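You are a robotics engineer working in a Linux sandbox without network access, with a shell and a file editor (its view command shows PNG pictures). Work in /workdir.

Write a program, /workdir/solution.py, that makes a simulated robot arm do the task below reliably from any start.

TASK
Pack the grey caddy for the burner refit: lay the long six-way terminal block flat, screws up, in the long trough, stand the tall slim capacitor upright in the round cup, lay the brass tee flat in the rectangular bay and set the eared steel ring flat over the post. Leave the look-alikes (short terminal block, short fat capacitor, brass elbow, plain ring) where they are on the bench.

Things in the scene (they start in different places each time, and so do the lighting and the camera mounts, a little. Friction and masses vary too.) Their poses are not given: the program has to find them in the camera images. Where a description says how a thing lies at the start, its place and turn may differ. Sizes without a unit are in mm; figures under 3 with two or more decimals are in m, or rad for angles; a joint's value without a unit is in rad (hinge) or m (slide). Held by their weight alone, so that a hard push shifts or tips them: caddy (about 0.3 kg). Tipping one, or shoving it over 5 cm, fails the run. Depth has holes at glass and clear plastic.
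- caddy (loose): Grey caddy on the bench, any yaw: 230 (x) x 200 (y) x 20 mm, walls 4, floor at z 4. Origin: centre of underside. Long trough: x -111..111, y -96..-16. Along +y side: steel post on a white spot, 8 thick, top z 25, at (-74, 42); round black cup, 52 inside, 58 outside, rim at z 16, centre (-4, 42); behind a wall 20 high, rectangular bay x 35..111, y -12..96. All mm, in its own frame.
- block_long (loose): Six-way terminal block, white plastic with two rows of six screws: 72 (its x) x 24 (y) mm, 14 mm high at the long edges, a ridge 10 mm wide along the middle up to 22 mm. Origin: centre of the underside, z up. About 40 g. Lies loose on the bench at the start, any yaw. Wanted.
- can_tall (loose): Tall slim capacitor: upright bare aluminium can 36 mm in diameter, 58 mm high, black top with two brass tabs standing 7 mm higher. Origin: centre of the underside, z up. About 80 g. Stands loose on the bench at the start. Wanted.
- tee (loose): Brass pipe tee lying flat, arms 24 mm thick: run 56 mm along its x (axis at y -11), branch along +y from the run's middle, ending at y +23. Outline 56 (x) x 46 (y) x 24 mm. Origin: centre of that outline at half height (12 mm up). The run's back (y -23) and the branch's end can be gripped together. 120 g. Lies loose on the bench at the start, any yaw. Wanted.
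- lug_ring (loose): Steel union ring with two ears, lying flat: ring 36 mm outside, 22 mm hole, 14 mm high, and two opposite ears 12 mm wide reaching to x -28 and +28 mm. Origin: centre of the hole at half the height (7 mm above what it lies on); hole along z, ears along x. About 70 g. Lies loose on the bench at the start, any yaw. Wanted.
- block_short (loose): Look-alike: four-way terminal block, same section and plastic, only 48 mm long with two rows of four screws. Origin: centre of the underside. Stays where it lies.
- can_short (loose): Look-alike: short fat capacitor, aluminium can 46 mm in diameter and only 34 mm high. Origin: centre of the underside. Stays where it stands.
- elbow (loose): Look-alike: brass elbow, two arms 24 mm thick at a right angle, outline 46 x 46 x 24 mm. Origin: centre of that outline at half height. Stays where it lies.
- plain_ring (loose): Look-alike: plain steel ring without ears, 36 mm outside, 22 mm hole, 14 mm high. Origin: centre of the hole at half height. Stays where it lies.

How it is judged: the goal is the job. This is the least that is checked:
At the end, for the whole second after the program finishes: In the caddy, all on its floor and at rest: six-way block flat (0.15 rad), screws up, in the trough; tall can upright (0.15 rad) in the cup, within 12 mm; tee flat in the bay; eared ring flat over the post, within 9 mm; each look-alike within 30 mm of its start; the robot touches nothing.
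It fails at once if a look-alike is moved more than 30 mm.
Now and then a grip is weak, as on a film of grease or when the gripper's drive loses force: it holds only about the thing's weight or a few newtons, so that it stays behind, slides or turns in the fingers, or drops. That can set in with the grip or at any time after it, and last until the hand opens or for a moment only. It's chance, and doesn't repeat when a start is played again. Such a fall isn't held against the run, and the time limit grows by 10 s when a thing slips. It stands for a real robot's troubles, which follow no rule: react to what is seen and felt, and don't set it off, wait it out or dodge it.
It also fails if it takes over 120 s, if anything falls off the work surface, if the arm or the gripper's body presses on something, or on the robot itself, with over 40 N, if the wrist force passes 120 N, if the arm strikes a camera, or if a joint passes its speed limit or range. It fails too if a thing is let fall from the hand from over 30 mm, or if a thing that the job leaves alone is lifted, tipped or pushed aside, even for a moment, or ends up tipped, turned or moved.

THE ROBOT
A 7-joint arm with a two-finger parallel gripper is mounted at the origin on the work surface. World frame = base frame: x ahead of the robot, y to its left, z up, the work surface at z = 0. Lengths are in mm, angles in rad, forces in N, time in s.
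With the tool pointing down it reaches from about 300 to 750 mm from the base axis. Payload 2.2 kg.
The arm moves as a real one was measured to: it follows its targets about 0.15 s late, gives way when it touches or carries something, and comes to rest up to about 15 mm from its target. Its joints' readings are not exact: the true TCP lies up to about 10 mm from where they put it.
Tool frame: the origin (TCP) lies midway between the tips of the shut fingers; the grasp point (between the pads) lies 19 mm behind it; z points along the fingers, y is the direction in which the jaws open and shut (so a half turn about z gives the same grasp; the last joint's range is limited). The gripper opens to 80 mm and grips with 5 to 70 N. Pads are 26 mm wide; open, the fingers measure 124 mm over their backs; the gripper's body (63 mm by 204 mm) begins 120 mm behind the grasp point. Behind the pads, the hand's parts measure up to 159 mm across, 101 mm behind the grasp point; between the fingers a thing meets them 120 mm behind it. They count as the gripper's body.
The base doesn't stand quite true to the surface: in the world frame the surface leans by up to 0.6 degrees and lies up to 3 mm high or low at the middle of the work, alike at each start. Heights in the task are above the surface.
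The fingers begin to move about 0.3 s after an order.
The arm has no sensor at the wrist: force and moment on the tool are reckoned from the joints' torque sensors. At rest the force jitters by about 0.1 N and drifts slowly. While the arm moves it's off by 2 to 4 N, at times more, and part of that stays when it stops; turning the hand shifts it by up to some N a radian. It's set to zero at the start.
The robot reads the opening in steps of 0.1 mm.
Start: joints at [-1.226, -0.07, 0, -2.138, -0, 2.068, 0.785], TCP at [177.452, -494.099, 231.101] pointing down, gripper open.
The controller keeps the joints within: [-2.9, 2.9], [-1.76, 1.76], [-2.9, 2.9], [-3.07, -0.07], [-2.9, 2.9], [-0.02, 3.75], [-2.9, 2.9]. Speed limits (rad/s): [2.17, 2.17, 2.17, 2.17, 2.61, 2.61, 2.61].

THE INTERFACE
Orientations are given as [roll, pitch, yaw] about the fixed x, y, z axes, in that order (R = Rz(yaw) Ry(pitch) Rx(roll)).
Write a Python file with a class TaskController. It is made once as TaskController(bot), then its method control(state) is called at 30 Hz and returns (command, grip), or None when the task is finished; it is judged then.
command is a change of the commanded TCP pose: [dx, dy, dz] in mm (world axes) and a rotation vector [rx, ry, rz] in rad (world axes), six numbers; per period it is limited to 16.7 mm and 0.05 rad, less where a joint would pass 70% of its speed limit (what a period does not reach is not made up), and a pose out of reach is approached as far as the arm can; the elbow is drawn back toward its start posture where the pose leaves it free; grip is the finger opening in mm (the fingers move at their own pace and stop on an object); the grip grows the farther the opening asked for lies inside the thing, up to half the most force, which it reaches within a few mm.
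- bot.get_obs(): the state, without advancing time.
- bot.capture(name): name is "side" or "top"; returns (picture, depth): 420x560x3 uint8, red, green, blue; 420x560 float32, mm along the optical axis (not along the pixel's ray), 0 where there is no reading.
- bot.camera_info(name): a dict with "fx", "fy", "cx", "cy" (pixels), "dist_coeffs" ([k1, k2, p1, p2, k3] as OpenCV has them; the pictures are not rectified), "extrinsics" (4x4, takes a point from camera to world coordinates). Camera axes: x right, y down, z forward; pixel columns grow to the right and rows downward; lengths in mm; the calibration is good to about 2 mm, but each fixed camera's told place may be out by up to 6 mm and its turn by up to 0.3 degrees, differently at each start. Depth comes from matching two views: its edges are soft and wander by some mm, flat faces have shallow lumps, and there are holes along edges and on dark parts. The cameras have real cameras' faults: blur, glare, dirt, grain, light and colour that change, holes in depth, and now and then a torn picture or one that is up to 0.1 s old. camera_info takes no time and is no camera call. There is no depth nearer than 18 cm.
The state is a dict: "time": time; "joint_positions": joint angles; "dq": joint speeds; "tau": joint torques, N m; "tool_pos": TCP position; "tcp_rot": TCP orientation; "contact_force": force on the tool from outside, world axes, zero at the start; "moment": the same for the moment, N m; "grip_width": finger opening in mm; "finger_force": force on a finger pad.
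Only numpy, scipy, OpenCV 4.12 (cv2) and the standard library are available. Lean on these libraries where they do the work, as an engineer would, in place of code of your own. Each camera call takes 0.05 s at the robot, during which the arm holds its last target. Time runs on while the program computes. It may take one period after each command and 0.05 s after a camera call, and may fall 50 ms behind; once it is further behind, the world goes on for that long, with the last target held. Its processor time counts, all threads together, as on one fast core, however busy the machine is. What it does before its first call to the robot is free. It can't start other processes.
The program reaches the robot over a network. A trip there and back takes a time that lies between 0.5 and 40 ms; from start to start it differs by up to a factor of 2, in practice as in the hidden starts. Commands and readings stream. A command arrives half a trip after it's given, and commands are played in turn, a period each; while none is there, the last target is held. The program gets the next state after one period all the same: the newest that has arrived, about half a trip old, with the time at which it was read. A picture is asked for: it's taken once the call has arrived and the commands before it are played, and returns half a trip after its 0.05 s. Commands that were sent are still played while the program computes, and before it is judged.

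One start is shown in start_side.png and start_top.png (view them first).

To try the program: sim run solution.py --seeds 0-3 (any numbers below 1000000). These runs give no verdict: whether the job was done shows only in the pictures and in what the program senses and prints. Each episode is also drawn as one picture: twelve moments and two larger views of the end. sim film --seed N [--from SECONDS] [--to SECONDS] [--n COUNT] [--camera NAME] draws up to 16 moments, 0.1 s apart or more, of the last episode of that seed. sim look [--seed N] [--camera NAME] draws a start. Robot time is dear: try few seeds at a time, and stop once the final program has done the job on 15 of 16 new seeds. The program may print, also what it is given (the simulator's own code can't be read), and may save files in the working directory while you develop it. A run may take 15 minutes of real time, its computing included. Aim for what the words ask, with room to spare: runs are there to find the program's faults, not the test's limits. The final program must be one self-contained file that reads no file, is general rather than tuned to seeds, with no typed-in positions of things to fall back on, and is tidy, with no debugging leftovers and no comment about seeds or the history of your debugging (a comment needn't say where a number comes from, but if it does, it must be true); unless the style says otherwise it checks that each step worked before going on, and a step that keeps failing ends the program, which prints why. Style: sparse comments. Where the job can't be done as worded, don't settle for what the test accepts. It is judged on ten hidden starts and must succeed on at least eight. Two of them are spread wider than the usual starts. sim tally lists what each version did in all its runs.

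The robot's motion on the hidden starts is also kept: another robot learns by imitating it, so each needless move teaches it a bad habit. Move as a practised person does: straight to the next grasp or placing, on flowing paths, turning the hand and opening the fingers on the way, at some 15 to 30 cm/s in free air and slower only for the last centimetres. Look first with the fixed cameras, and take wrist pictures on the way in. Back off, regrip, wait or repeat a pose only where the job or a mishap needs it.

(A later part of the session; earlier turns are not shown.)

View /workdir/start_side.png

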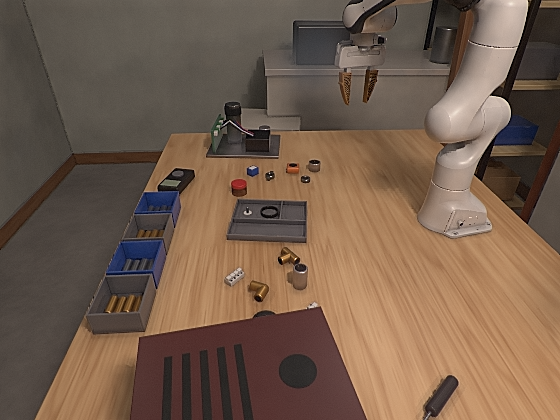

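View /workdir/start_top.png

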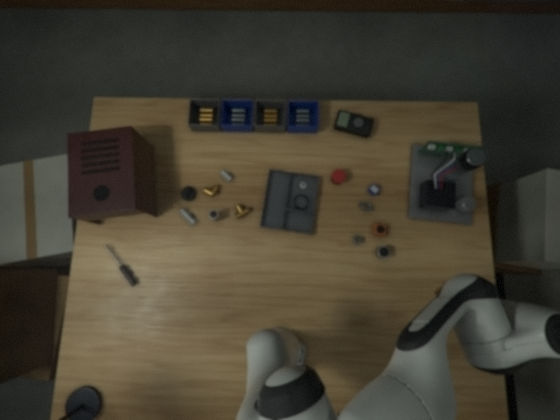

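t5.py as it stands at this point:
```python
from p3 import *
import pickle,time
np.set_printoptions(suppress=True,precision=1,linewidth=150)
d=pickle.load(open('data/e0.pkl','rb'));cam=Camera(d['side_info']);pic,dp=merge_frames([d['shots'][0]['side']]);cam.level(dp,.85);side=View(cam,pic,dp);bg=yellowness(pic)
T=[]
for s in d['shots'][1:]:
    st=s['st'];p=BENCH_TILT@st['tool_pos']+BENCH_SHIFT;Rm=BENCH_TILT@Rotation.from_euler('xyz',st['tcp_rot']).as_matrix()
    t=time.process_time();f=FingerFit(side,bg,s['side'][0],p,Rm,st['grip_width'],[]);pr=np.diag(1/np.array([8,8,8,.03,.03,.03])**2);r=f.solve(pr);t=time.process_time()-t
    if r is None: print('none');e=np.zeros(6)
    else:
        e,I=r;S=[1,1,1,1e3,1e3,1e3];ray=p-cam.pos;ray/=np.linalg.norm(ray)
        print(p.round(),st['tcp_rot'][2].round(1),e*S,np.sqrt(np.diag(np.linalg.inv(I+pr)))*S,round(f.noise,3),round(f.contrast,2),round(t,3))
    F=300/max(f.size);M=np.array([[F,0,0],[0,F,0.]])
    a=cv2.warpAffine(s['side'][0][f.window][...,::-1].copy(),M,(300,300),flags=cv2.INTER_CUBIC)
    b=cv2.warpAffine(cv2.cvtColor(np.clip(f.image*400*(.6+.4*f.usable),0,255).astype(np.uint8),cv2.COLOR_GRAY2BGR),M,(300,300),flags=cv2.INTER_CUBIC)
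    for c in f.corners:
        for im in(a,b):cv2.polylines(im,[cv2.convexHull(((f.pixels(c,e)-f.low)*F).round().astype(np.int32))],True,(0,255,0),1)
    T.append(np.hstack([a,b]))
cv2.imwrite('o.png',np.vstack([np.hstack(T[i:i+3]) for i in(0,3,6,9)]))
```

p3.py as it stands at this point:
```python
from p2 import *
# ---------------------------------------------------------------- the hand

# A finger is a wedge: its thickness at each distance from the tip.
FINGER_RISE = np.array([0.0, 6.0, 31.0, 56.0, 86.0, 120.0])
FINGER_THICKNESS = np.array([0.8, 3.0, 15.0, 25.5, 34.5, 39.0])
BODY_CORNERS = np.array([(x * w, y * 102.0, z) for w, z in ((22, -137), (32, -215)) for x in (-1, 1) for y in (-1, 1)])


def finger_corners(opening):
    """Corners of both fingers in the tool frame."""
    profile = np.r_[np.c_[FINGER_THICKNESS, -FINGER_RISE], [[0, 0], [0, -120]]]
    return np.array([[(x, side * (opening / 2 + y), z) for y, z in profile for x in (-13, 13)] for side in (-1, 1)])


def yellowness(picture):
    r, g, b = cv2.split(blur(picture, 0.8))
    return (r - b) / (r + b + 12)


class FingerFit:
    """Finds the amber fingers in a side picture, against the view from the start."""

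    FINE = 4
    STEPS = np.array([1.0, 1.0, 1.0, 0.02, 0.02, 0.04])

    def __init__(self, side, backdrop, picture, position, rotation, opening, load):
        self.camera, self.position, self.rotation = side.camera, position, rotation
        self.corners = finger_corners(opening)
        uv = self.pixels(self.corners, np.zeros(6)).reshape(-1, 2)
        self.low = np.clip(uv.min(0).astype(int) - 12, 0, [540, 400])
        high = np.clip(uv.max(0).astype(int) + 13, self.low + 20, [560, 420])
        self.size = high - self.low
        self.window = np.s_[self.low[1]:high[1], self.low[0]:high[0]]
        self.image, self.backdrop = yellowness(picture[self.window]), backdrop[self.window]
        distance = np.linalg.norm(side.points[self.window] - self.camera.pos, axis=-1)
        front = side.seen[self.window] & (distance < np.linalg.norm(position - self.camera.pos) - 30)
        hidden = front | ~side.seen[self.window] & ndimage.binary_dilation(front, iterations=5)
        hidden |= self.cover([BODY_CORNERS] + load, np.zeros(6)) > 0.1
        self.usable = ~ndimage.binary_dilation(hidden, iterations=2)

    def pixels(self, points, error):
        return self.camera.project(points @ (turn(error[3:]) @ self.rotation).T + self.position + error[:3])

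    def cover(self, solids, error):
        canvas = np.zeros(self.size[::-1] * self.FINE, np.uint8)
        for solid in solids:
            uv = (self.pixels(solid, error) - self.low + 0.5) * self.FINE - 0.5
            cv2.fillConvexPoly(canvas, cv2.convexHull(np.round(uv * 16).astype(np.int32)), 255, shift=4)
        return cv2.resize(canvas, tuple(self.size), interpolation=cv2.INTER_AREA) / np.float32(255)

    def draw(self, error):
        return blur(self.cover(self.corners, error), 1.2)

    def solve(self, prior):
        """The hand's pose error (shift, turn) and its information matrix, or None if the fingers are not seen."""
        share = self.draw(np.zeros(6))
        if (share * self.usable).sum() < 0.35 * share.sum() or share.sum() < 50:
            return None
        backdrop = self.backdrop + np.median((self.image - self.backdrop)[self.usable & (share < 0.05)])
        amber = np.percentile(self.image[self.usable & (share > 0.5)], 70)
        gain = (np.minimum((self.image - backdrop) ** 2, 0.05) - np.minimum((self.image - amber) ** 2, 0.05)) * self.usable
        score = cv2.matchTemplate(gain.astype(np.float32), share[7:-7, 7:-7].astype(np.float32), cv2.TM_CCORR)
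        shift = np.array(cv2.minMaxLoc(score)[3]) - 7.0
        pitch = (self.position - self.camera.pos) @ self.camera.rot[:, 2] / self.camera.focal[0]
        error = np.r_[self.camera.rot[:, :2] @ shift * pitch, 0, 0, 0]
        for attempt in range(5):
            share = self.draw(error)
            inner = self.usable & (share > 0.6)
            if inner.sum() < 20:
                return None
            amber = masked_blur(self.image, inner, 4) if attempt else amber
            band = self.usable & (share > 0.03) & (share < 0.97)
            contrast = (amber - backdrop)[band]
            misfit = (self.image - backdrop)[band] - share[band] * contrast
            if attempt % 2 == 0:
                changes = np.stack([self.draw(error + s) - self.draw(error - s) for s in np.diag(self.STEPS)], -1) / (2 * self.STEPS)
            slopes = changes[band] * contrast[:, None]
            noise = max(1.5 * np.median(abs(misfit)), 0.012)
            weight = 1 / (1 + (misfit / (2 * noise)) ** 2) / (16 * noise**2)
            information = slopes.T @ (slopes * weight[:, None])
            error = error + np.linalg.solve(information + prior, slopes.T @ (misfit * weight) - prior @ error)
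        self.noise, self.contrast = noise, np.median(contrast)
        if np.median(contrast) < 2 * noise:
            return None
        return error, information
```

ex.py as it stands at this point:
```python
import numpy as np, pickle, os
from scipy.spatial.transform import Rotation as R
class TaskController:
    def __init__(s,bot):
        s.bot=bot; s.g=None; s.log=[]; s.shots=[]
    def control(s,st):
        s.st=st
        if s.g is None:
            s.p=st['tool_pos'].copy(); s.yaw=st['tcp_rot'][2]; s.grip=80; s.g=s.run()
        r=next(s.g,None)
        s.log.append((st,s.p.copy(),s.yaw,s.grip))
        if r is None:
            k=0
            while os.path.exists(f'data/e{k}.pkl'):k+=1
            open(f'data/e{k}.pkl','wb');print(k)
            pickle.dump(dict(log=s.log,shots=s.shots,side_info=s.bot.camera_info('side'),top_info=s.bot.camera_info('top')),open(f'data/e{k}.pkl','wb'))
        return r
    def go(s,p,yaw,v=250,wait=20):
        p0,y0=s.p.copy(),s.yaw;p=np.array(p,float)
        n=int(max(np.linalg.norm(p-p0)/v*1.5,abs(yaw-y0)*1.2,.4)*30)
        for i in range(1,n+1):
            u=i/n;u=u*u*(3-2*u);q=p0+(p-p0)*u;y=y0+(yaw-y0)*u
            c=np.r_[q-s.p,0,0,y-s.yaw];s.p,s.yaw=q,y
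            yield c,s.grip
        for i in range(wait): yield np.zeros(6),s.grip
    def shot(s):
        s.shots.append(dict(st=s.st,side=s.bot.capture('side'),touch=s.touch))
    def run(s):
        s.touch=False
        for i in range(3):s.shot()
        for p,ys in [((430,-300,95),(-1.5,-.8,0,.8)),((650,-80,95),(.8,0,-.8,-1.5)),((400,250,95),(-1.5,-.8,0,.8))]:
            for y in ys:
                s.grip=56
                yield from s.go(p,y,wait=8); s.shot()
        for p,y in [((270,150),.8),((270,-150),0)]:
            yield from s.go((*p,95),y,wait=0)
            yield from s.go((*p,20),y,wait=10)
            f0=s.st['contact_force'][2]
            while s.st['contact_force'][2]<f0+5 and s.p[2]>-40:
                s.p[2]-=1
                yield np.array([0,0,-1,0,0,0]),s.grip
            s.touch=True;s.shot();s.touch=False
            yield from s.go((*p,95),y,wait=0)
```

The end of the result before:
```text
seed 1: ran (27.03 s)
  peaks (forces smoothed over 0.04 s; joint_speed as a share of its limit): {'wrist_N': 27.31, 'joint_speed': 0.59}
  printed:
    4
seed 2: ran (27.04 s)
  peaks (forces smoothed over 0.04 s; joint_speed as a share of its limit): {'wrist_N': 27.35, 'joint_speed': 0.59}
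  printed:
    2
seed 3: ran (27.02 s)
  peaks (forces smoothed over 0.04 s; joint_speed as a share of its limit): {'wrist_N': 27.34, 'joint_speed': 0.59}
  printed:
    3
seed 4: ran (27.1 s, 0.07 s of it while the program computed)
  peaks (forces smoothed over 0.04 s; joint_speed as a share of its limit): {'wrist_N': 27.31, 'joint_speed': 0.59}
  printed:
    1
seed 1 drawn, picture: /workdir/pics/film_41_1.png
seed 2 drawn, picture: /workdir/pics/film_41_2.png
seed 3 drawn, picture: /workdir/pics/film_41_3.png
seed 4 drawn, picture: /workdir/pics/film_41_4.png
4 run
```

```bash
cd /workdir; export OMP_NUM_THREADS=1 OPENBLAS_NUM_THREADS=1; python3 - <<'E'
s=open('p3.py').read()
s=s.replace("self.image, self.backdrop = yellowness(picture[self.window]), backdrop[self.window]","self.picture, self.backdrop = blur(picture[self.window], 0.8), blur(backdrop[self.window], 0.8)")
a=s.index("        backdrop = self.backdrop + np");b=s.index("        score = cv2.match")
s=s[:a]+'''        image, backdrop = yellowness(self.picture), yellowness(self.backdrop)
        backdrop += np.median((image - backdrop)[self.usable & (share < 0.05)])
        amber = np.percentile(image[self.usable & (share > 0.5)], 70)
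        gain = (np.minimum((image - backdrop) ** 2, 0.05) - np.minimum((image - amber) ** 2, 0.05)) * self.usable
'''+s[b:]
a=s.index("            inner = self.usable");b=s.index("            if attempt % 2")
s=s[:a]+'''            if attempt % 2 == 0:
                inner, outer = self.usable & (share > 0.8), self.usable & (share < 0.03)
                if inner.sum() < 15:
                    return None
                # This mix of the colours is zero on the fingers however they are lit.
                mix = np.array([-np.median(self.picture[inner][:, 2] / (self.picture[inner][:, 0] + 1)), 0, 1], np.float32)
                image, backdrop = self.picture @ mix, self.backdrop @ mix
                backdrop *= masked_blur(image * backdrop, outer, 3) / (masked_blur(backdrop**2, outer, 3) + 1e-3)
                self.image = image
            band = self.usable & (share > 0.03) & (share < 0.97)
            contrast = -backdrop[band]
            misfit = image[band] + (1 - share[band]) * contrast
'''+s[b:]
s=s.replace("noise = max(1.5 * np.median(abs(misfit)), 0.012)","noise = max(1.5 * np.median(abs(misfit)), 1.0)").replace("self.noise, self.contrast = noise, np.median(contrast)\n        if np.median(contrast) < 2 * noise:","self.noise, self.contrast = noise, -np.median(contrast)\n        if -np.median(contrast) < 1.5 * noise:")
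s=s.replace("r, g, b = cv2.split(blur(picture, 0.8))","r, g, b = cv2.split(picture)")
s+='''
    def range_misfit(self, depth, error, solids, erode):
        from scipy.spatial import ConvexHull
        rot = turn(error[3:]) @ self.rotation
        eye = (self.camera.pos - self.position - error[:3]) @ rot
        rays = self.camera.rays[self.window] @ (self.camera.rot.T @ rot)
        near = np.full(rays.shape[:2], np.inf)
        for solid in solids:
            eq = ConvexHull(solid).equations
            slope, gap = rays @ eq[:, :3].T, eq[:, :3] @ eye + eq[:, 3]
            t = -gap / slope
            a, b = np.where(slope < 0, t, -np.inf).max(-1), np.where(slope > 0, t, np.inf).min(-1)
            near = np.where(a < b, np.minimum(near, a), near)
        m = ndimage.binary_erosion(np.isfinite(near), iterations=erode) & (depth[self.window] > 0) & self.usable
        r = (depth[self.window] * self.camera.depth_scale - near)[m]
        return (np.median(r), np.percentile(r, 25), len(r)) if len(r) else (np.nan, np.nan, 0)
'''
open('p3.py','w').write(s)
E
cat > t5.py <<'E'
from p3 import *
import pickle,time,sys
np.set_printoptions(suppress=True,precision=1,linewidth=150)
T=[]
for k in range(5):
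  d=pickle.load(open(f'data/e{k}.pkl','rb'));cam=Camera(d['side_info']);n=3 if k else 1;pic,dp=merge_frames([s['side'] for s in d['shots'][:n]]);cam.level(dp,.85);side=View(cam,pic,dp)
  print('run',k)
  for s in d['shots'][n:]:
    st=s['st'];p=BENCH_TILT@st['tool_pos']+BENCH_SHIFT;Rm=BENCH_TILT@Rotation.from_euler('xyz',st['tcp_rot']).as_matrix()
    t=time.process_time();f=FingerFit(side,pic,s['side'][0],p,Rm,st['grip_width'],[]);pr=np.diag(1/np.array([8,8,8,.02,.02,.015])**2);r=f.solve(pr);t=time.process_time()-t
    if r is None: print('none');e=np.zeros(6)
    else:
        e,I=r;S=[1e3,1e3,1e3];ray=p-cam.pos;ray/=np.linalg.norm(ray);u=np.cross(ray,[0,0,-1]);u/=np.linalg.norm(u);v=np.cross(ray,u)
        B=np.array([u,v,ray]);rg=f.range_misfit(s['side'][1],e,f.corners,2)
        print(p.round(),st['tcp_rot'][2].round(1),'uv',(B@e[:3])[:2],'sd',np.sqrt(np.diag(B@np.linalg.inv(I+pr)[:3,:3]@B.T))[:2],'rot',e[3:]*S,'range',np.round(np.array(rg[:2])+ray@e[:3],1),rg[2],round(f.noise,1),round(f.contrast,1))
    F=200/max(f.size);M=np.array([[F,0,0],[0,F,0.]])
    a=cv2.warpAffine(s['side'][0][f.window][...,::-1].copy(),M,(150,200),flags=cv2.INTER_CUBIC)
    b=cv2.warpAffine(cv2.cvtColor(np.clip((40+f.image*4)*(.6+.4*f.usable),0,255).astype(np.uint8),cv2.COLOR_GRAY2BGR),M,(150,200),flags=cv2.INTER_CUBIC)
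    for c in f.corners:
        for im in(b,):cv2.polylines(im,[cv2.convexHull(((f.pixels(c,e)-f.low)*F).round().astype(np.int32))],True,(0,255,0),1)
    if k:T.append(np.hstack([a,b]))
cv2.imwrite('o.png',np.vstack([np.hstack(T[i:i+7]) for i in range(0,56,7)]))
E
python3 t5.py
```

View /workdir/o.png

```text
run 0
[ 445. -295.  120.] -1.6 uv [-2.7 -8.3] sd [1.1 1. ] rot [-6.  12.4 -6.8] range [10.1  5.9] 214 7.5 36.6
[ 551. -300.   88.] -0.0 uv [-2.7 -5.4] sd [1.1 2.2] rot [-0.3  6.5 -1.4] range [6.1 0.9] 72 6.7 37.0
[550.  -2.  85.] 0.0 uv [-5.5 -3.4] sd [1.  1.6] rot [-0.6 13.2 -5.1] range [ 3.9 -0.2] 145 8.3 42.9
[550.  -1.  85.] 1.6 uv [-5.3 -7.7] sd [1. 2.] rot [-6.   5.8 -2.1] range [10.4  7.4] 413 6.7 22.7
[501. 303. 115.] 1.6 uv [-6.3 -4.2] sd [0.8 1.4] rot [-7.8 22.5 -0.7] range [11.5  8.6] 945 8.9 35.7
[504. 300. 114.] 0.7 uv [-6.  -1.6] sd [0.8 1.1] rot [-2.4 14.2 10.8] range [7.6 4.5] 926 9.8 39.9
[524. 405. 374.] 1.6 uv [-6.5 -6.8] sd [0.4 0.6] rot [  0.6  21.9 -16.4] range [9.8 6.3] 2152 8.7 26.5
[525. 403. 374.] 1.6 uv [-6.4 -7.7] sd [0.6 0.6] rot [-5.2 21.7 12.4] range [10.1  8.6] 2066 8.9 26.9
[527. 400. 374.] 0.0 uv [-6.7 -3.2] sd [0.5 0.7] rot [-12.   19.6  14.5] range [ 2.6 -0.5] 1432 7.3 36.7
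[523. 405. 374.] 0.8 uv [-6.2 -3.2] sd [0.4 0.5] rot [-0.3 23.  26.4] range [5.4 3. ] 2672 8.4 34.4
[348.   1.  98.] 1.6 uv [-4.3 -5.9] sd [1.1 1.8] rot [-7.5  4.7 -6.4] range [11.6  9. ] 444 7.0 25.0
[326.  -2.   3.] 1.6 uv [-3.6 -4.3] sd [1.1 1.9] rot [-2.9  5.7  0.2] range [11.6  8.2] 439 7.0 27.7
run 1
[ 426. -294.   95.] -1.5 uv [ 1.5 -5.2] sd [1.4 1.9] rot [-1.3  4.8 -2.8] range [7.8 3.2] 223 13.7 40.3
[ 426. -295.   95.] -0.8 uv [ 1.4 -4. ] sd [1.5 2.7] rot [ 0.8  8.7 -1.1] range [ 3.4 -1.3] 306 16.5 45.6
[ 426. -296.   95.] -0.0 uv [ 0.2 -3.9] sd [1.3 3.2] rot [-0.4  4.9 -6.4] range [6.1 2. ] 120 15.6 61.5
[ 426. -296.   95.] 0.8 uv [ 1.  -4.9] sd [1.2 1.5] rot [2.4 1.7 9.2] range [10.2  5. ] 334 11.1 45.3
[653. -77.  91.] 0.8 uv [-1.6 -5.3] sd [1.5 2.5] rot [-0.   4.9  5.3] range [6.3 3. ] 465 9.8 26.0
[653. -82.  90.] 0.0 uv [-2.8 -4.1] sd [1.5 2.8] rot [-0.6  1.8  3.3] range [6.2 3. ] 128 7.8 28.7
[652. -83.  91.] -0.8 uv [-0.9 -5.1] sd [1.5 2.7] rot [-2.2  2.9 -1.9] range [ 5.8 -0.2] 489 8.7 20.2
[651. -82.  92.] -1.5 uv [-1.  -7.2] sd [1.5 2.1] rot [-3.3  6.  -1.5] range [8.1 4. ] 374 9.9 25.8
[397. 250.  90.] -1.5 uv [-3.1 -1.6] sd [1.2 1.9] rot [-6.1 10.1 -4.7] range [11.8  9.7] 700 7.2 17.4
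[397. 251.  90.] -0.8 uv [-0.9  3.6] sd [1.4 1.8] rot [ 5.8 11.6  2.6] range [ 3.9 -2. ] 573 9.6 20.5
[398. 251.  90.] -0.0 uv [-4.   1.4] sd [1.  1.3] rot [2.9 2.8 0.7] range [ 3.2 -1.1] 242 7.2 28.3
[399. 252.  90.] 0.8 uv [-3.1  0.5] sd [1.  1.8] rot [ 2.8 14.7 11. ] range [9.4 6.8] 747 7.7 21.8
[265. 150.   3.] 0.8 uv [ 0.1 -1.3] sd [1.5 2.7] rot [3.3 5.2 2. ] range [11.9  8.7] 515 5.9 13.2
[ 266. -141.    3.] 0.0 uv [-1.9 -1.6] sd [1.5 3.1] rot [ 2.1  6.  -2.7] range [ 1.2 -5.2] 223 14.6 51.4
run 2
[ 426. -294.   95.] -1.5 uv [  1.5 -12.5] sd [1.1 1. ] rot [-4.2 11.7 -8. ] range [ 3.8 -1.1] 241 4.9 22.0
[ 426. -295.   95.] -0.8 uv [ 3.6 -8.4] sd [0.8 1. ] rot [-2.3  6.7 -5.9] range [-0.6 -5.6] 336 4.1 29.4
[ 426. -296.   95.] -0.0 uv [  1.5 -10.1] sd [0.8 1.6] rot [-1.3 13.7 -1.6] range [-0.7 -4.6] 86 4.2 33.7
[ 426. -296.   95.] 0.8 uv [  1.6 -10.9] sd [1.  0.8] rot [-3.1 13.5 18.3] range [ 0.8 -3.3] 289 5.3 27.4
[653. -77.  91.] 0.8 uv [  0.2 -10. ] sd [1.  1.3] rot [-3.2 14.5 13.7] range [-1.7 -4.8] 505 5.7 24.8
[653. -82.  90.] 0.0 uv [ 0.7 -9.4] sd [1.  1.5] rot [-1.5 -0.1  8.2] range [-3.5 -8.6] 138 5.9 39.2
[652. -82.  91.] -0.8 uv [  1.2 -10.2] sd [0.9 1.2] rot [-3.  12.4 -3.7] range [-1.9 -7.4] 508 4.5 25.3
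[651. -82.  92.] -1.5 uv [  0.6 -13.4] sd [1.1 1.3] rot [-10.5  11.4  -2.2] range [ 2.4 -1.6] 340 5.4 22.5
[397. 250.  90.] -1.5 uv [-3.1 -8.3] sd [0.5 0.9] rot [-14.5  20.6 -10.8] range [6.7 4.2] 766 3.2 21.2
[397. 251.  90.] -0.8 uv [-1.8 -5.4] sd [0.6 0.8] rot [ 3.6 21.3 -8.1] range [-0.1 -2.6] 720 4.1 26.1
[398. 251.  90.] -0.0 uv [-3.1 -4.6] sd [0.6 0.8] rot [ 7.9 13.6  4.3] range [-1.7 -4.4] 245 4.3 32.5
[399. 252.  90.] 0.8 uv [-2.5 -6.7] sd [0.5 0.7] rot [-10.7  17.5  20.7] range [4.3 0.2] 827 3.7 26.7
[265. 150.   3.] 0.8 uv [-0.3 -7.4] sd [0.7 1.1] rot [-4.8  9.3  5.9] range [4.5 1.9] 604 5.3 32.1
[ 266. -141.    3.] 0.0 uv [-1.2 -7.4] sd [1. 2.] rot [-2.3 11.7  1.8] range [-2.  -6.9] 257 5.7 40.2
run 3
[ 426. -294.   95.] -1.5 uv [ -6.3 -11. ] sd [1.2 1.1] rot [ -4.    6.4 -10.3] range [ 3.3 -1.1] 205 6.6 26.2
[ 426. -295.   95.] -0.8 uv [-5.6 -7.5] sd [1.3 1.3] rot [ 9.3  4.  -7.5] range [-2.7 -7.4] 336 10.1 38.6
[ 426. -296.   95.] -0.0 uv [-6.9 -8.3] sd [1.2 2.6] rot [-2.1  6.3 -7.1] range [-2.9 -7.5] 117 8.4 39.9
[ 426. -296.   95.] 0.8 uv [-6.5 -8.9] sd [1.3 1.5] rot [ 2.   7.1 11.3] range [-0.6 -5.3] 337 9.3 33.8
[653. -77.  91.] 0.8 uv [ -6.9 -10.8] sd [1.2 1.9] rot [-3.8  6.1 10.6] range [-2.  -5.7] 521 8.8 30.4
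[653. -82.  90.] 0.0 uv [-6.4 -9.1] sd [1.4 2.7] rot [-1.4 -0.4  7.1] range [-6.7 -9.9] 158 10.6 38.8
[652. -83.  91.] -0.8 uv [-5.6 -9.6] sd [1.2 1.5] rot [ 2.5  3.4 -8.7] range [-4.1 -7.3] 506 9.3 31.6
[651. -82.  92.] -1.5 uv [ -6.  -15.1] sd [1.2 1.4] rot [-6.1  5.8 -3. ] range [ 1.7 -1.4] 364 7.5 25.0
[397. 250.  90.] -1.5 uv [-9.7 -8.1] sd [0.9 1.5] rot [-9.5 19.2 -8.9] range [5.5 3.3] 794 8.6 29.7
[397. 251.  90.] -0.8 uv [-8.8 -3.8] sd [1.  1.1] rot [-3.6 19.8 -6.9] range [-0.9 -3.6] 853 12.1 39.5
[398. 251.  90.] -0.0 uv [-10.4  -4.2] sd [1.  1.4] rot [ 3.9 12.6 -3.3] range [-4.3 -6.9] 290 10.0 40.5
[399. 252.  90.] 0.8 uv [-9.  -5.9] sd [0.9 1.2] rot [-4.  11.7  9. ] range [4.5 1.9] 862 8.5 32.0
[265. 150.   3.] 0.8 uv [-8.2 -4.8] sd [1.  1.6] rot [-2.6 10.3  5.9] range [4.4 1. ] 601 6.1 22.9
[ 266. -141.    3.] 0.0 uv [-10.   -5.1] sd [1.3 3.1] rot [ 2.9  5.5 -1.6] range [-1.2 -6.4] 235 6.0 29.8
run 4
[ 426. -294.   95.] -1.5 uv [-1.9 -9.6] sd [1.3 1.1] rot [-1.3  4.8 -5.5] range [4.3 0.2] 228 10.3 32.4
[ 426. -295.   95.] -0.8 uv [-1.2 -8.8] sd [1.3 1.4] rot [-2.3  6.4 -6.8] range [ 2.2 -1.9] 351 13.9 45.3
[ 426. -296.   95.] -0.0 uv [-2.7 -8. ] sd [1.1 3.1] rot [ -1.9   6.9 -10.1] range [-0.3 -3.9] 127 8.8 45.9
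[ 426. -296.   95.] 0.8 uv [-2.6 -7.7] sd [1.2 1.1] rot [ 5.3  9.3 10.2] range [ 0.5 -6. ] 349 11.4 44.0
[653. -77.  91.] 0.8 uv [-4.5 -7.9] sd [1.  1.4] rot [-3.6 12.4 14. ] range [ 0.7 -3.5] 540 7.1 29.4
[653. -82.  90.] 0.0 uv [-3.  -8.2] sd [1.2 2.2] rot [-1.5 -3.7  7.7] range [ 2.1 -2.6] 125 9.4 43.4
[652. -83.  91.] -0.8 uv [-2.8 -9.3] sd [1.5 2.3] rot [-1.8  1.1 -5.9] range [ 2.3 -1.6] 495 9.1 22.6
[651. -82.  92.] -1.5 uv [ -3.5 -13.1] sd [1.2 1.6] rot [-7.6  9.  -4.1] range [7.  3.1] 346 6.3 22.9
[397. 250.  90.] -1.5 uv [-4.8 -5.3] sd [0.8 1.2] rot [-9.2 19.3 -7. ] range [7.4 4.9] 802 12.1 53.4
[397. 251.  90.] -0.8 uv [-4.5 -3.1] sd [0.7 0.8] rot [ 2.9 25.9 -7. ] range [2.7 0.2] 764 10.2 53.7
[398. 251.  90.] -0.0 uv [-5.2 -2.6] sd [0.8 1.1] rot [ 4.1 11.7 -3.5] range [-1.6 -6. ] 279 13.4 65.0
[399. 252.  90.] 0.8 uv [-4.5 -3.8] sd [0.6 1. ] rot [ 7.2 10.5 20. ] range [5.5 2.5] 814 10.0 55.3
[265. 150.   3.] 0.8 uv [-2.1 -4.3] sd [1.1 2. ] rot [2.9 3.7 5.7] range [8.6 5.2] 568 13.5 45.1
[ 266. -141.    3.] 0.0 uv [-4.2 -5. ] sd [1.3 2.5] rot [ 0.4  2.9 -2.3] range [-0.4 -7.3] 230 7.1 32.5
```

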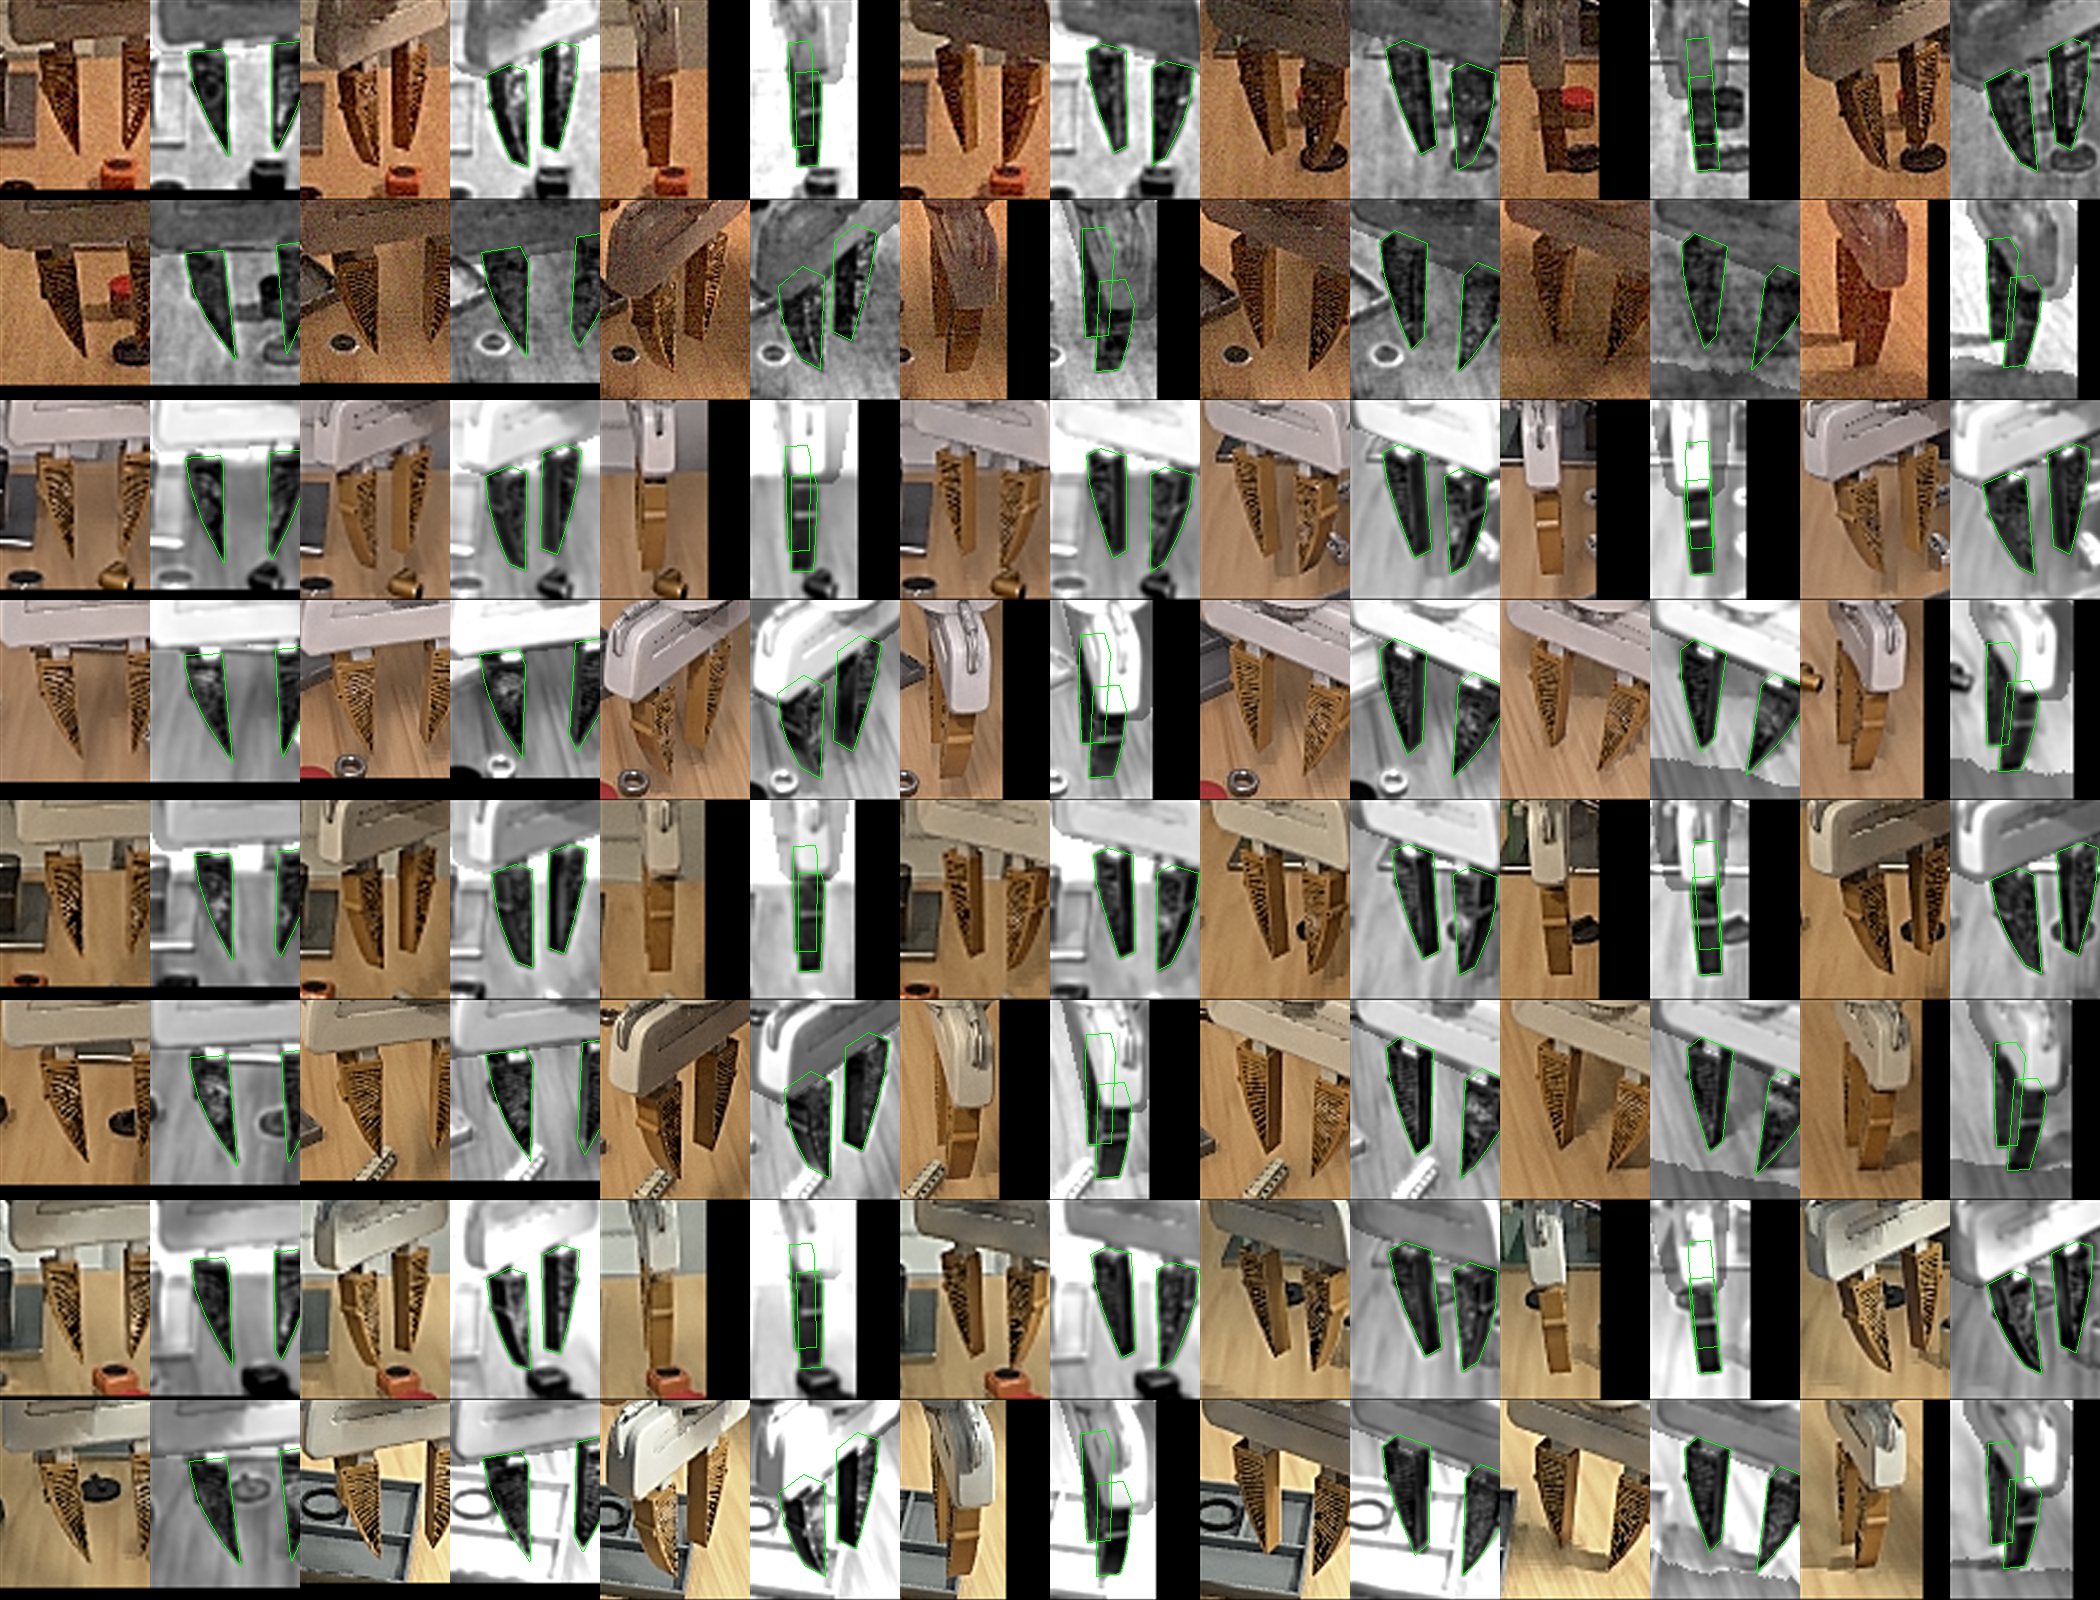

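```bash
cd /workdir; export OMP_NUM_THREADS=1 OPENBLAS_NUM_THREADS=1; python3 - <<'E'
s=open('p3.py').read()
s=s.replace("BODY_CORNERS = ","FINGER_INSET, FINGER_HALF_WIDTH = 0.0, 13.0\nBODY_CORNERS = ")
s=s.replace("(x, side * (opening / 2 + y), z) for y, z in profile for x in (-13, 13)","(x * FINGER_HALF_WIDTH, side * (opening / 2 + y), z) for y, z in profile for x in (-1, 1)").replace("[[0, 0], [0, -120]]","[[FINGER_INSET, 0], [FINGER_INSET, -120]]")
s=s.replace("((22, -137), (32, -215))","((16, -112), (24, -137), (32, -215))")
s=s.replace("        self.noise, self.contrast =","        self.last = band, contrast, misfit, weight, slopes\n        self.noise, self.contrast =")
open('p3.py','w').write(s)
E
cat > t6.py <<'E'
import p3
from p3 import *
import pickle
from multiprocessing import Pool
np.set_printoptions(suppress=True,precision=2,linewidth=150)
S=[]
for k in range(5):
  d=pickle.load(open(f'data/e{k}.pkl','rb'));cam=Camera(d['side_info']);n=3 if k else 1;pic,dp=merge_frames([s['side'] for s in d['shots'][:n]]);cam.level(dp,.85);side=View(cam,pic,dp)
  S+=[(k,side,pic,s) for s in d['shots'][n:]]
def setp(x): p3.FINGER_THICKNESS=x[:6].copy();p3.FINGER_INSET=x[6];p3.FINGER_HALF_WIDTH=x[7]
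def one(a):
    i,x=a;k,side,pic,s=S[i];setp(x)
    st=s['st'];p=BENCH_TILT@st['tool_pos']+BENCH_SHIFT;Rm=BENCH_TILT@Rotation.from_euler('xyz',st['tcp_rot']).as_matrix()
    f=FingerFit(side,pic,s['side'][0],p,Rm,st['grip_width'],[]);pr=np.diag(1/np.array([10,10,10,.02,.025,.015])**2);r=f.solve(pr)
    if r is None:return None
    e,I=r;band,con,mis,w,J=f.last;K=[]
    for j in range(8):
        D=[]
        for sg in(1,-1):
            y=x.copy();y[j]+=sg*.7;setp(y);f.corners=finger_corners(st['grip_width']);D.append(f.draw(e)[band])
        K.append((D[0]-D[1])/1.4*con)
    K=np.array(K).T;A=np.linalg.inv(I+pr);X=K.T@(J*w[:,None])
    ray=p-side.camera.pos;ray/=np.linalg.norm(ray);u=np.cross(ray,[0,0,-1]);u/=np.linalg.norm(u);v=np.cross(ray,u)
    return K.T@(K*w[:,None])-X@A@X.T,K.T@(mis*w)-X@A@(J.T@(mis*w)-pr@e),(k,u@e[:3],v@e[:3],f.noise)
x=np.r_[FINGER_THICKNESS,0,13]
with Pool(4) as P:
 for it in range(7):
    R=[r for r in P.map(one,[(i,x) for i in range(len(S))]) if r]
    x=x+np.linalg.solve(sum(r[0] for r in R)+np.eye(8)*.3,sum(r[1] for r in R));print(x,len(R),np.mean([r[2][3] for r in R]))
for k in range(5):print(np.round([r[2][1:3] for r in R if r[2][0]==k],1).T)
E
python3 t6.py
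```

```text
[ 0.71  2.8  16.53 26.41 36.69 38.63  0.5  12.25] 63 8.19005
[ 0.49  2.78 16.7  26.46 37.22 38.42  0.68 12.15] 63 8.149833
[ 0.45  2.78 16.87 26.53 37.38 38.27  0.67 12.11] 64 8.09564
[ 0.53  2.79 16.87 26.43 37.43 38.22  0.65 12.13] 64 8.116711
[ 0.42  2.78 16.75 26.37 37.37 38.19  0.68 12.15] 64 8.109258
[ 0.53  2.78 16.79 26.46 37.45 38.13  0.63 12.11] 64 8.118855
[ 0.46  2.77 16.76 26.37 37.38 38.16  0.64 12.14] 64 8.119724
[[-3.  -2.7 -5.4 -5.1 -6.4 -6.  -7.2 -6.8 -6.  -6.3 -4.7 -3.8]
 [-8.5 -5.5 -3.8 -6.6 -3.1 -2.  -6.1 -5.9 -3.1 -3.1 -3.7 -2.7]]
[[ 1.1  1.4  0.3  1.5 -2.2 -2.7 -1.3 -1.5 -3.6 -1.6 -3.2 -0.1 -1.7]
 [-5.7 -3.9 -4.9 -5.2 -5.6 -4.4 -5.5 -6.2 -1.2  3.   0.2 -1.7 -2.5]]
[[  0.7   3.7   1.7   1.4   0.2   0.5   1.3   0.6  -3.4  -2.2  -2.4  -0.1  -0.7]
 [-11.2  -8.8 -10.5 -10.9  -9.8  -9.9 -10.  -10.9  -7.8  -5.7  -6.8  -7.1  -8.3]]
[[ -6.8  -6.1  -6.8  -6.8  -6.9  -6.5  -6.2  -6.3 -10.2  -9.2  -9.2  -8.2  -9.6]
 [ -9.1  -9.1  -9.   -9.3 -11.1 -10.  -10.5 -11.6  -7.   -4.1  -6.   -4.   -6. ]]
[[ -2.2  -1.1  -2.5  -2.1  -4.5  -3.3  -2.9  -3.7  -5.1  -4.8  -4.5  -2.1  -3.9]
 [ -9.9  -8.3  -8.9  -7.9  -8.1  -8.5 -10.2 -11.6  -4.4  -3.1  -3.6  -3.3  -5.9]]
```

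```bash
cd /workdir; export OMP_NUM_THREADS=1 OPENBLAS_NUM_THREADS=1; python3 - <<'E'
s=open('p3.py').read()
s=s.replace("[0.8, 3.0, 15.0, 25.5, 34.5, 39.0]","[0.7, 3.2, 16.8, 26.4, 37.4, 38.2]").replace("= 0.0, 13.0","= 0.6, 12.1")
s=s.replace("if (share * self.usable).sum() < 0.35 * share.sum() or share.sum() < 50:","if (share * self.usable).sum() < max(0.2 * share.sum(), 80):")
s=s.replace("class FingerFit",'''# Denavit-Hartenberg rows (a, d, alpha) of the arm.
LINKS = [(0, 333, 0), (0, 0, -1), (0, 316, 1), (82.5, 0, 1), (-82.5, 384, -1), (0, 0, 1), (88, 0, 1)]


def jacobian(joints, tip):
    """How the tip moves and turns, in the base frame, with each joint."""
    origin, frame, columns = np.zeros(3), np.eye(3), []
    for angle, (a, d, alpha) in zip(joints, LINKS):
        frame = frame @ [[1, 0, 0], [0, 1 - abs(alpha), -alpha], [0, alpha, 1 - abs(alpha)]]
        origin = origin + frame @ [a, 0, d]
        columns.append(np.r_[np.cross(frame[:, 2], tip - origin), frame[:, 2]])
        frame[:, :2] = frame[:, :2] @ rot2(angle)
    jacobian.o = origin, frame
    return np.array(columns).T


class FingerFit''')
open('p3.py','w').write(s)
E
cat > t7.py <<'E'
from p3 import *
import pickle
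np.set_printoptions(suppress=True,precision=2,linewidth=150)
O=[];TT=[]
for k in range(5):
  d=pickle.load(open(f'data/e{k}.pkl','rb'));cam=Camera(d['side_info']);n=3 if k else 1;pic,dp=merge_frames([s['side'] for s in d['shots'][:n]]);cam.level(dp,.85);side=View(cam,pic,dp)
  for s in d['shots'][n:]:
    st=s['st'];p=BENCH_TILT@st['tool_pos']+BENCH_SHIFT;Rm=BENCH_TILT@Rotation.from_euler('xyz',st['tcp_rot']).as_matrix()
    J=jacobian(st['joint_positions'],st['tool_pos'])
    if k==0:print(jacobian.o[1].T@(st['tool_pos']-jacobian.o[0]),end='')
    f=FingerFit(side,pic,s['side'][0],p,Rm,st['grip_width'],[]);pr=np.diag(1/np.array([15,15,15,.04,.04,.04])**2);r=f.solve(pr)
    if r:O.append((k,p,J,st['tau'],r[0]+np.linalg.solve(r[1]+pr*.01,pr@r[0]),r[1],cam.pos))
  L=d['log'];prev=0
  for i in range(30,len(L)):
    st=L[i][0]
    if st['tool_pos'][2]<10 and st['contact_force'][2]>L[i-6][0]['contact_force'][2]+5 and i>prev+40:
        prev=i;p=BENCH_TILT@st['tool_pos']+BENCH_SHIFT;TT.append((k,p,jacobian(st['joint_positions'],st['tool_pos']),st['tau']));print('\ntouch',k,p,st['tcp_rot'],st['contact_force'])
pickle.dump((O,TT),open('data/obs.pkl','wb'))
for sag in(0,1):
  def Hm(k,p,J,tau):
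    H=np.zeros((6,14+25));H[:,:7]=J;H[:,7:14]=J*tau*sag
    if k>=0:c=14+5*k;H[:3,c:c+3]=np.eye(3);H[:2,c+3]=[-p[1],p[0]-500];H[:2,c+4]=[p[0]-500,p[1]]
    return H
  A=np.diag(1/np.r_[[.012]*7,[2e-4]*7,[4,4,1,.004,.002]*5]**2);b=np.zeros(39)
  for k,p,J,tau,e,I,c in O:H=Hm(k,p,J,tau);A+=H.T@I@H;b+=H.T@I@e
  for k,p,J,tau in TT:h=Hm(-1,p,J,tau)[2];A+=np.outer(h,h)/1;b+=h*-p[2]/1
  x=np.linalg.solve(A,b);print(x[:7]*1e3,np.sqrt(np.diag(np.linalg.inv(A)))[:7]*1e3,x[7:14]*1e4,x[14:].reshape(5,5)*[1,1,1,1e3,1e3],sep='\n')
  R=[]
  for k,p,J,tau,e,I,c in O:
    pr=np.diag(1/np.array([8,8,8,.005,.005,.005])**2);r=np.linalg.solve(I+pr,I@(e-Hm(k,p,J,tau)@x));ray=p-c;ray/=np.linalg.norm(ray);u=np.cross(ray,[0,0,-1]);u/=np.linalg.norm(u);v=np.cross(ray,u)
    R.append([u@r[:3],v@r[:3]])
    if k==2 and sag==0:print(p.round(),Hm(-1,p,J,tau)@x*[1,1,1,1e3,1e3,1e3],np.round(R[-1],1))
  print('res',np.std(R,0),[round(Hm(-1,p,J,tau)[2]@x+p[2],1) for k,p,J,tau in TT])
E
python3 t7.py
```

```text
[ -0.    0.  312.3][ -0.   -0.  312.3][ -0.   -0.  312.3][  0.   -0.  312.3][  0.   -0.  312.3][ -0.   -0.  312.3][ -0.   -0.  312.3][  0.   -0.  312.3][ -0.   -0.  312.3][ -0.   -0.  312.3][  0.   -0.  312.3][  0.   -0.  312.3]
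touch 0 [325.68  -1.96   3.8 ] [-3.13  0.01  1.56] [-7.03 -9.01  7.29]

touch 1 [264.9  150.34   3.  ] [-3.14  0.01  0.78] [1.88 0.84 8.34]

touch 1 [ 265.9  -140.78    2.72] [3.14 0.01 0.03] [ 2.27 -0.76  5.69]

touch 2 [264.88 150.33   2.99] [-3.14  0.01  0.78] [-2.28  1.68  7.62]

touch 2 [ 266.37 -140.79    1.74] [3.14 0.01 0.03] [-9.21  0.65 26.35]

touch 3 [264.9  150.33   3.  ] [-3.14  0.01  0.78] [-3.05 -1.23  6.72]

touch 3 [ 265.9  -140.8     2.72] [3.14 0.01 0.03] [-2.32  0.07  4.57]

touch 4 [264.91 150.33   3.01] [-3.14  0.01  0.78] [-1.71  5.15  7.99]

touch 4 [ 266.38 -140.89    1.74] [3.14 0.01 0.02] [-7.13  4.91 27.63]
[  2.79   8.53   1.48   3.69  11.07 -16.82 -11.11]
[3.71 1.55 3.39 1.94 2.38 2.76 2.89]
[0. 0. 0. 0. 0. 0. 0.]
[[-0.05 -0.76  0.77 -1.43 -1.84]
 [ 2.03 -3.38  0.12  1.86 -0.97]
 [ 4.72  3.53 -2.23  1.15 -1.2 ]
 [-3.23  3.84 -1.32 -2.62  0.48]
 [ 0.84  1.17 -0.93 -2.39 -2.8 ]]
[ 426. -294.   95.] [-1.88  6.5  -4.17 20.05 12.17  7.25] [-1.  -1.4]
[ 426. -295.   95.] [-1.95  6.44 -4.22 19.82 12.48  7.16] [1.1 1.1]
[ 426. -296.   95.] [-1.98  6.4  -4.26 19.67 12.64  7.12] [-0.3 -0.7]
[ 426. -296.   95.] [-2.01  6.37 -4.27 19.57 12.75  7.1 ] [-0.5 -1.1]
[653. -77.  91.] [-4.87  5.48 -5.39 12.13 20.43  8.26] [-0.8  1.6]
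[653. -82.  90.] [-4.84  5.46 -5.56 11.56 20.49  8.12] [-0.6  1.1]
[652. -82.  91.] [-4.77  5.52 -5.58 11.34 20.28  8.25] [0.1 0.8]
[651. -82.  92.] [-4.72  5.56 -5.55 11.26 20.12  8.37] [-0.4 -0. ]
[397. 250.  90.] [-6.57  0.61 -3.8  -3.61 22.98  7.04] [-0.5 -1.3]
[397. 251.  90.] [-6.54  0.54 -3.83 -3.92 22.87  7.01] [0.7 1.1]
[398. 251.  90.] [-6.48  0.42 -3.88 -4.41 22.65  6.99] [-0.1  1.6]
[399. 252.  90.] [-6.44  0.35 -3.91 -4.71 22.5   6.98] [-0.  -0.5]
[265. 150.   3.] [-5.64 -1.54 -2.97 -7.67 20.51  4.83] [ 0.6 -1.8]
[ 266. -141.    3.] [-5.46  0.26 -2.5   2.96 21.48  4.24] [-0.4 -3. ]
res [0.47 1.33] [np.float64(0.8), np.float64(0.0), np.float64(0.2), np.float64(0.0), np.float64(-0.8), np.float64(0.0), np.float64(0.2), np.float64(0.0), np.float64(-0.8)]
[  4.62  10.7   -0.37   6.76  11.13 -17.83 -11.15]
[4.11 2.6  3.81 2.61 2.4  2.85 2.9 ]
[ 2.15  0.6  -0.92 -1.38  1.    1.17  0.01]
[[ 0.15 -0.92  0.8  -1.77 -1.6 ]
 [ 2.12 -3.36  0.18  1.94 -0.79]
 [ 4.83  3.49 -2.15  1.21 -0.83]
 [-3.09  3.82 -1.21 -2.61  0.76]
 [ 0.95  1.22 -0.88 -2.05 -2.55]]
res [0.47 1.32] [np.float64(0.6), np.float64(-0.0), np.float64(0.1), np.float64(-0.1), np.float64(-0.9), np.float64(-0.1), np.float64(0.0), np.float64(-0.0), np.float64(-0.9)]
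```

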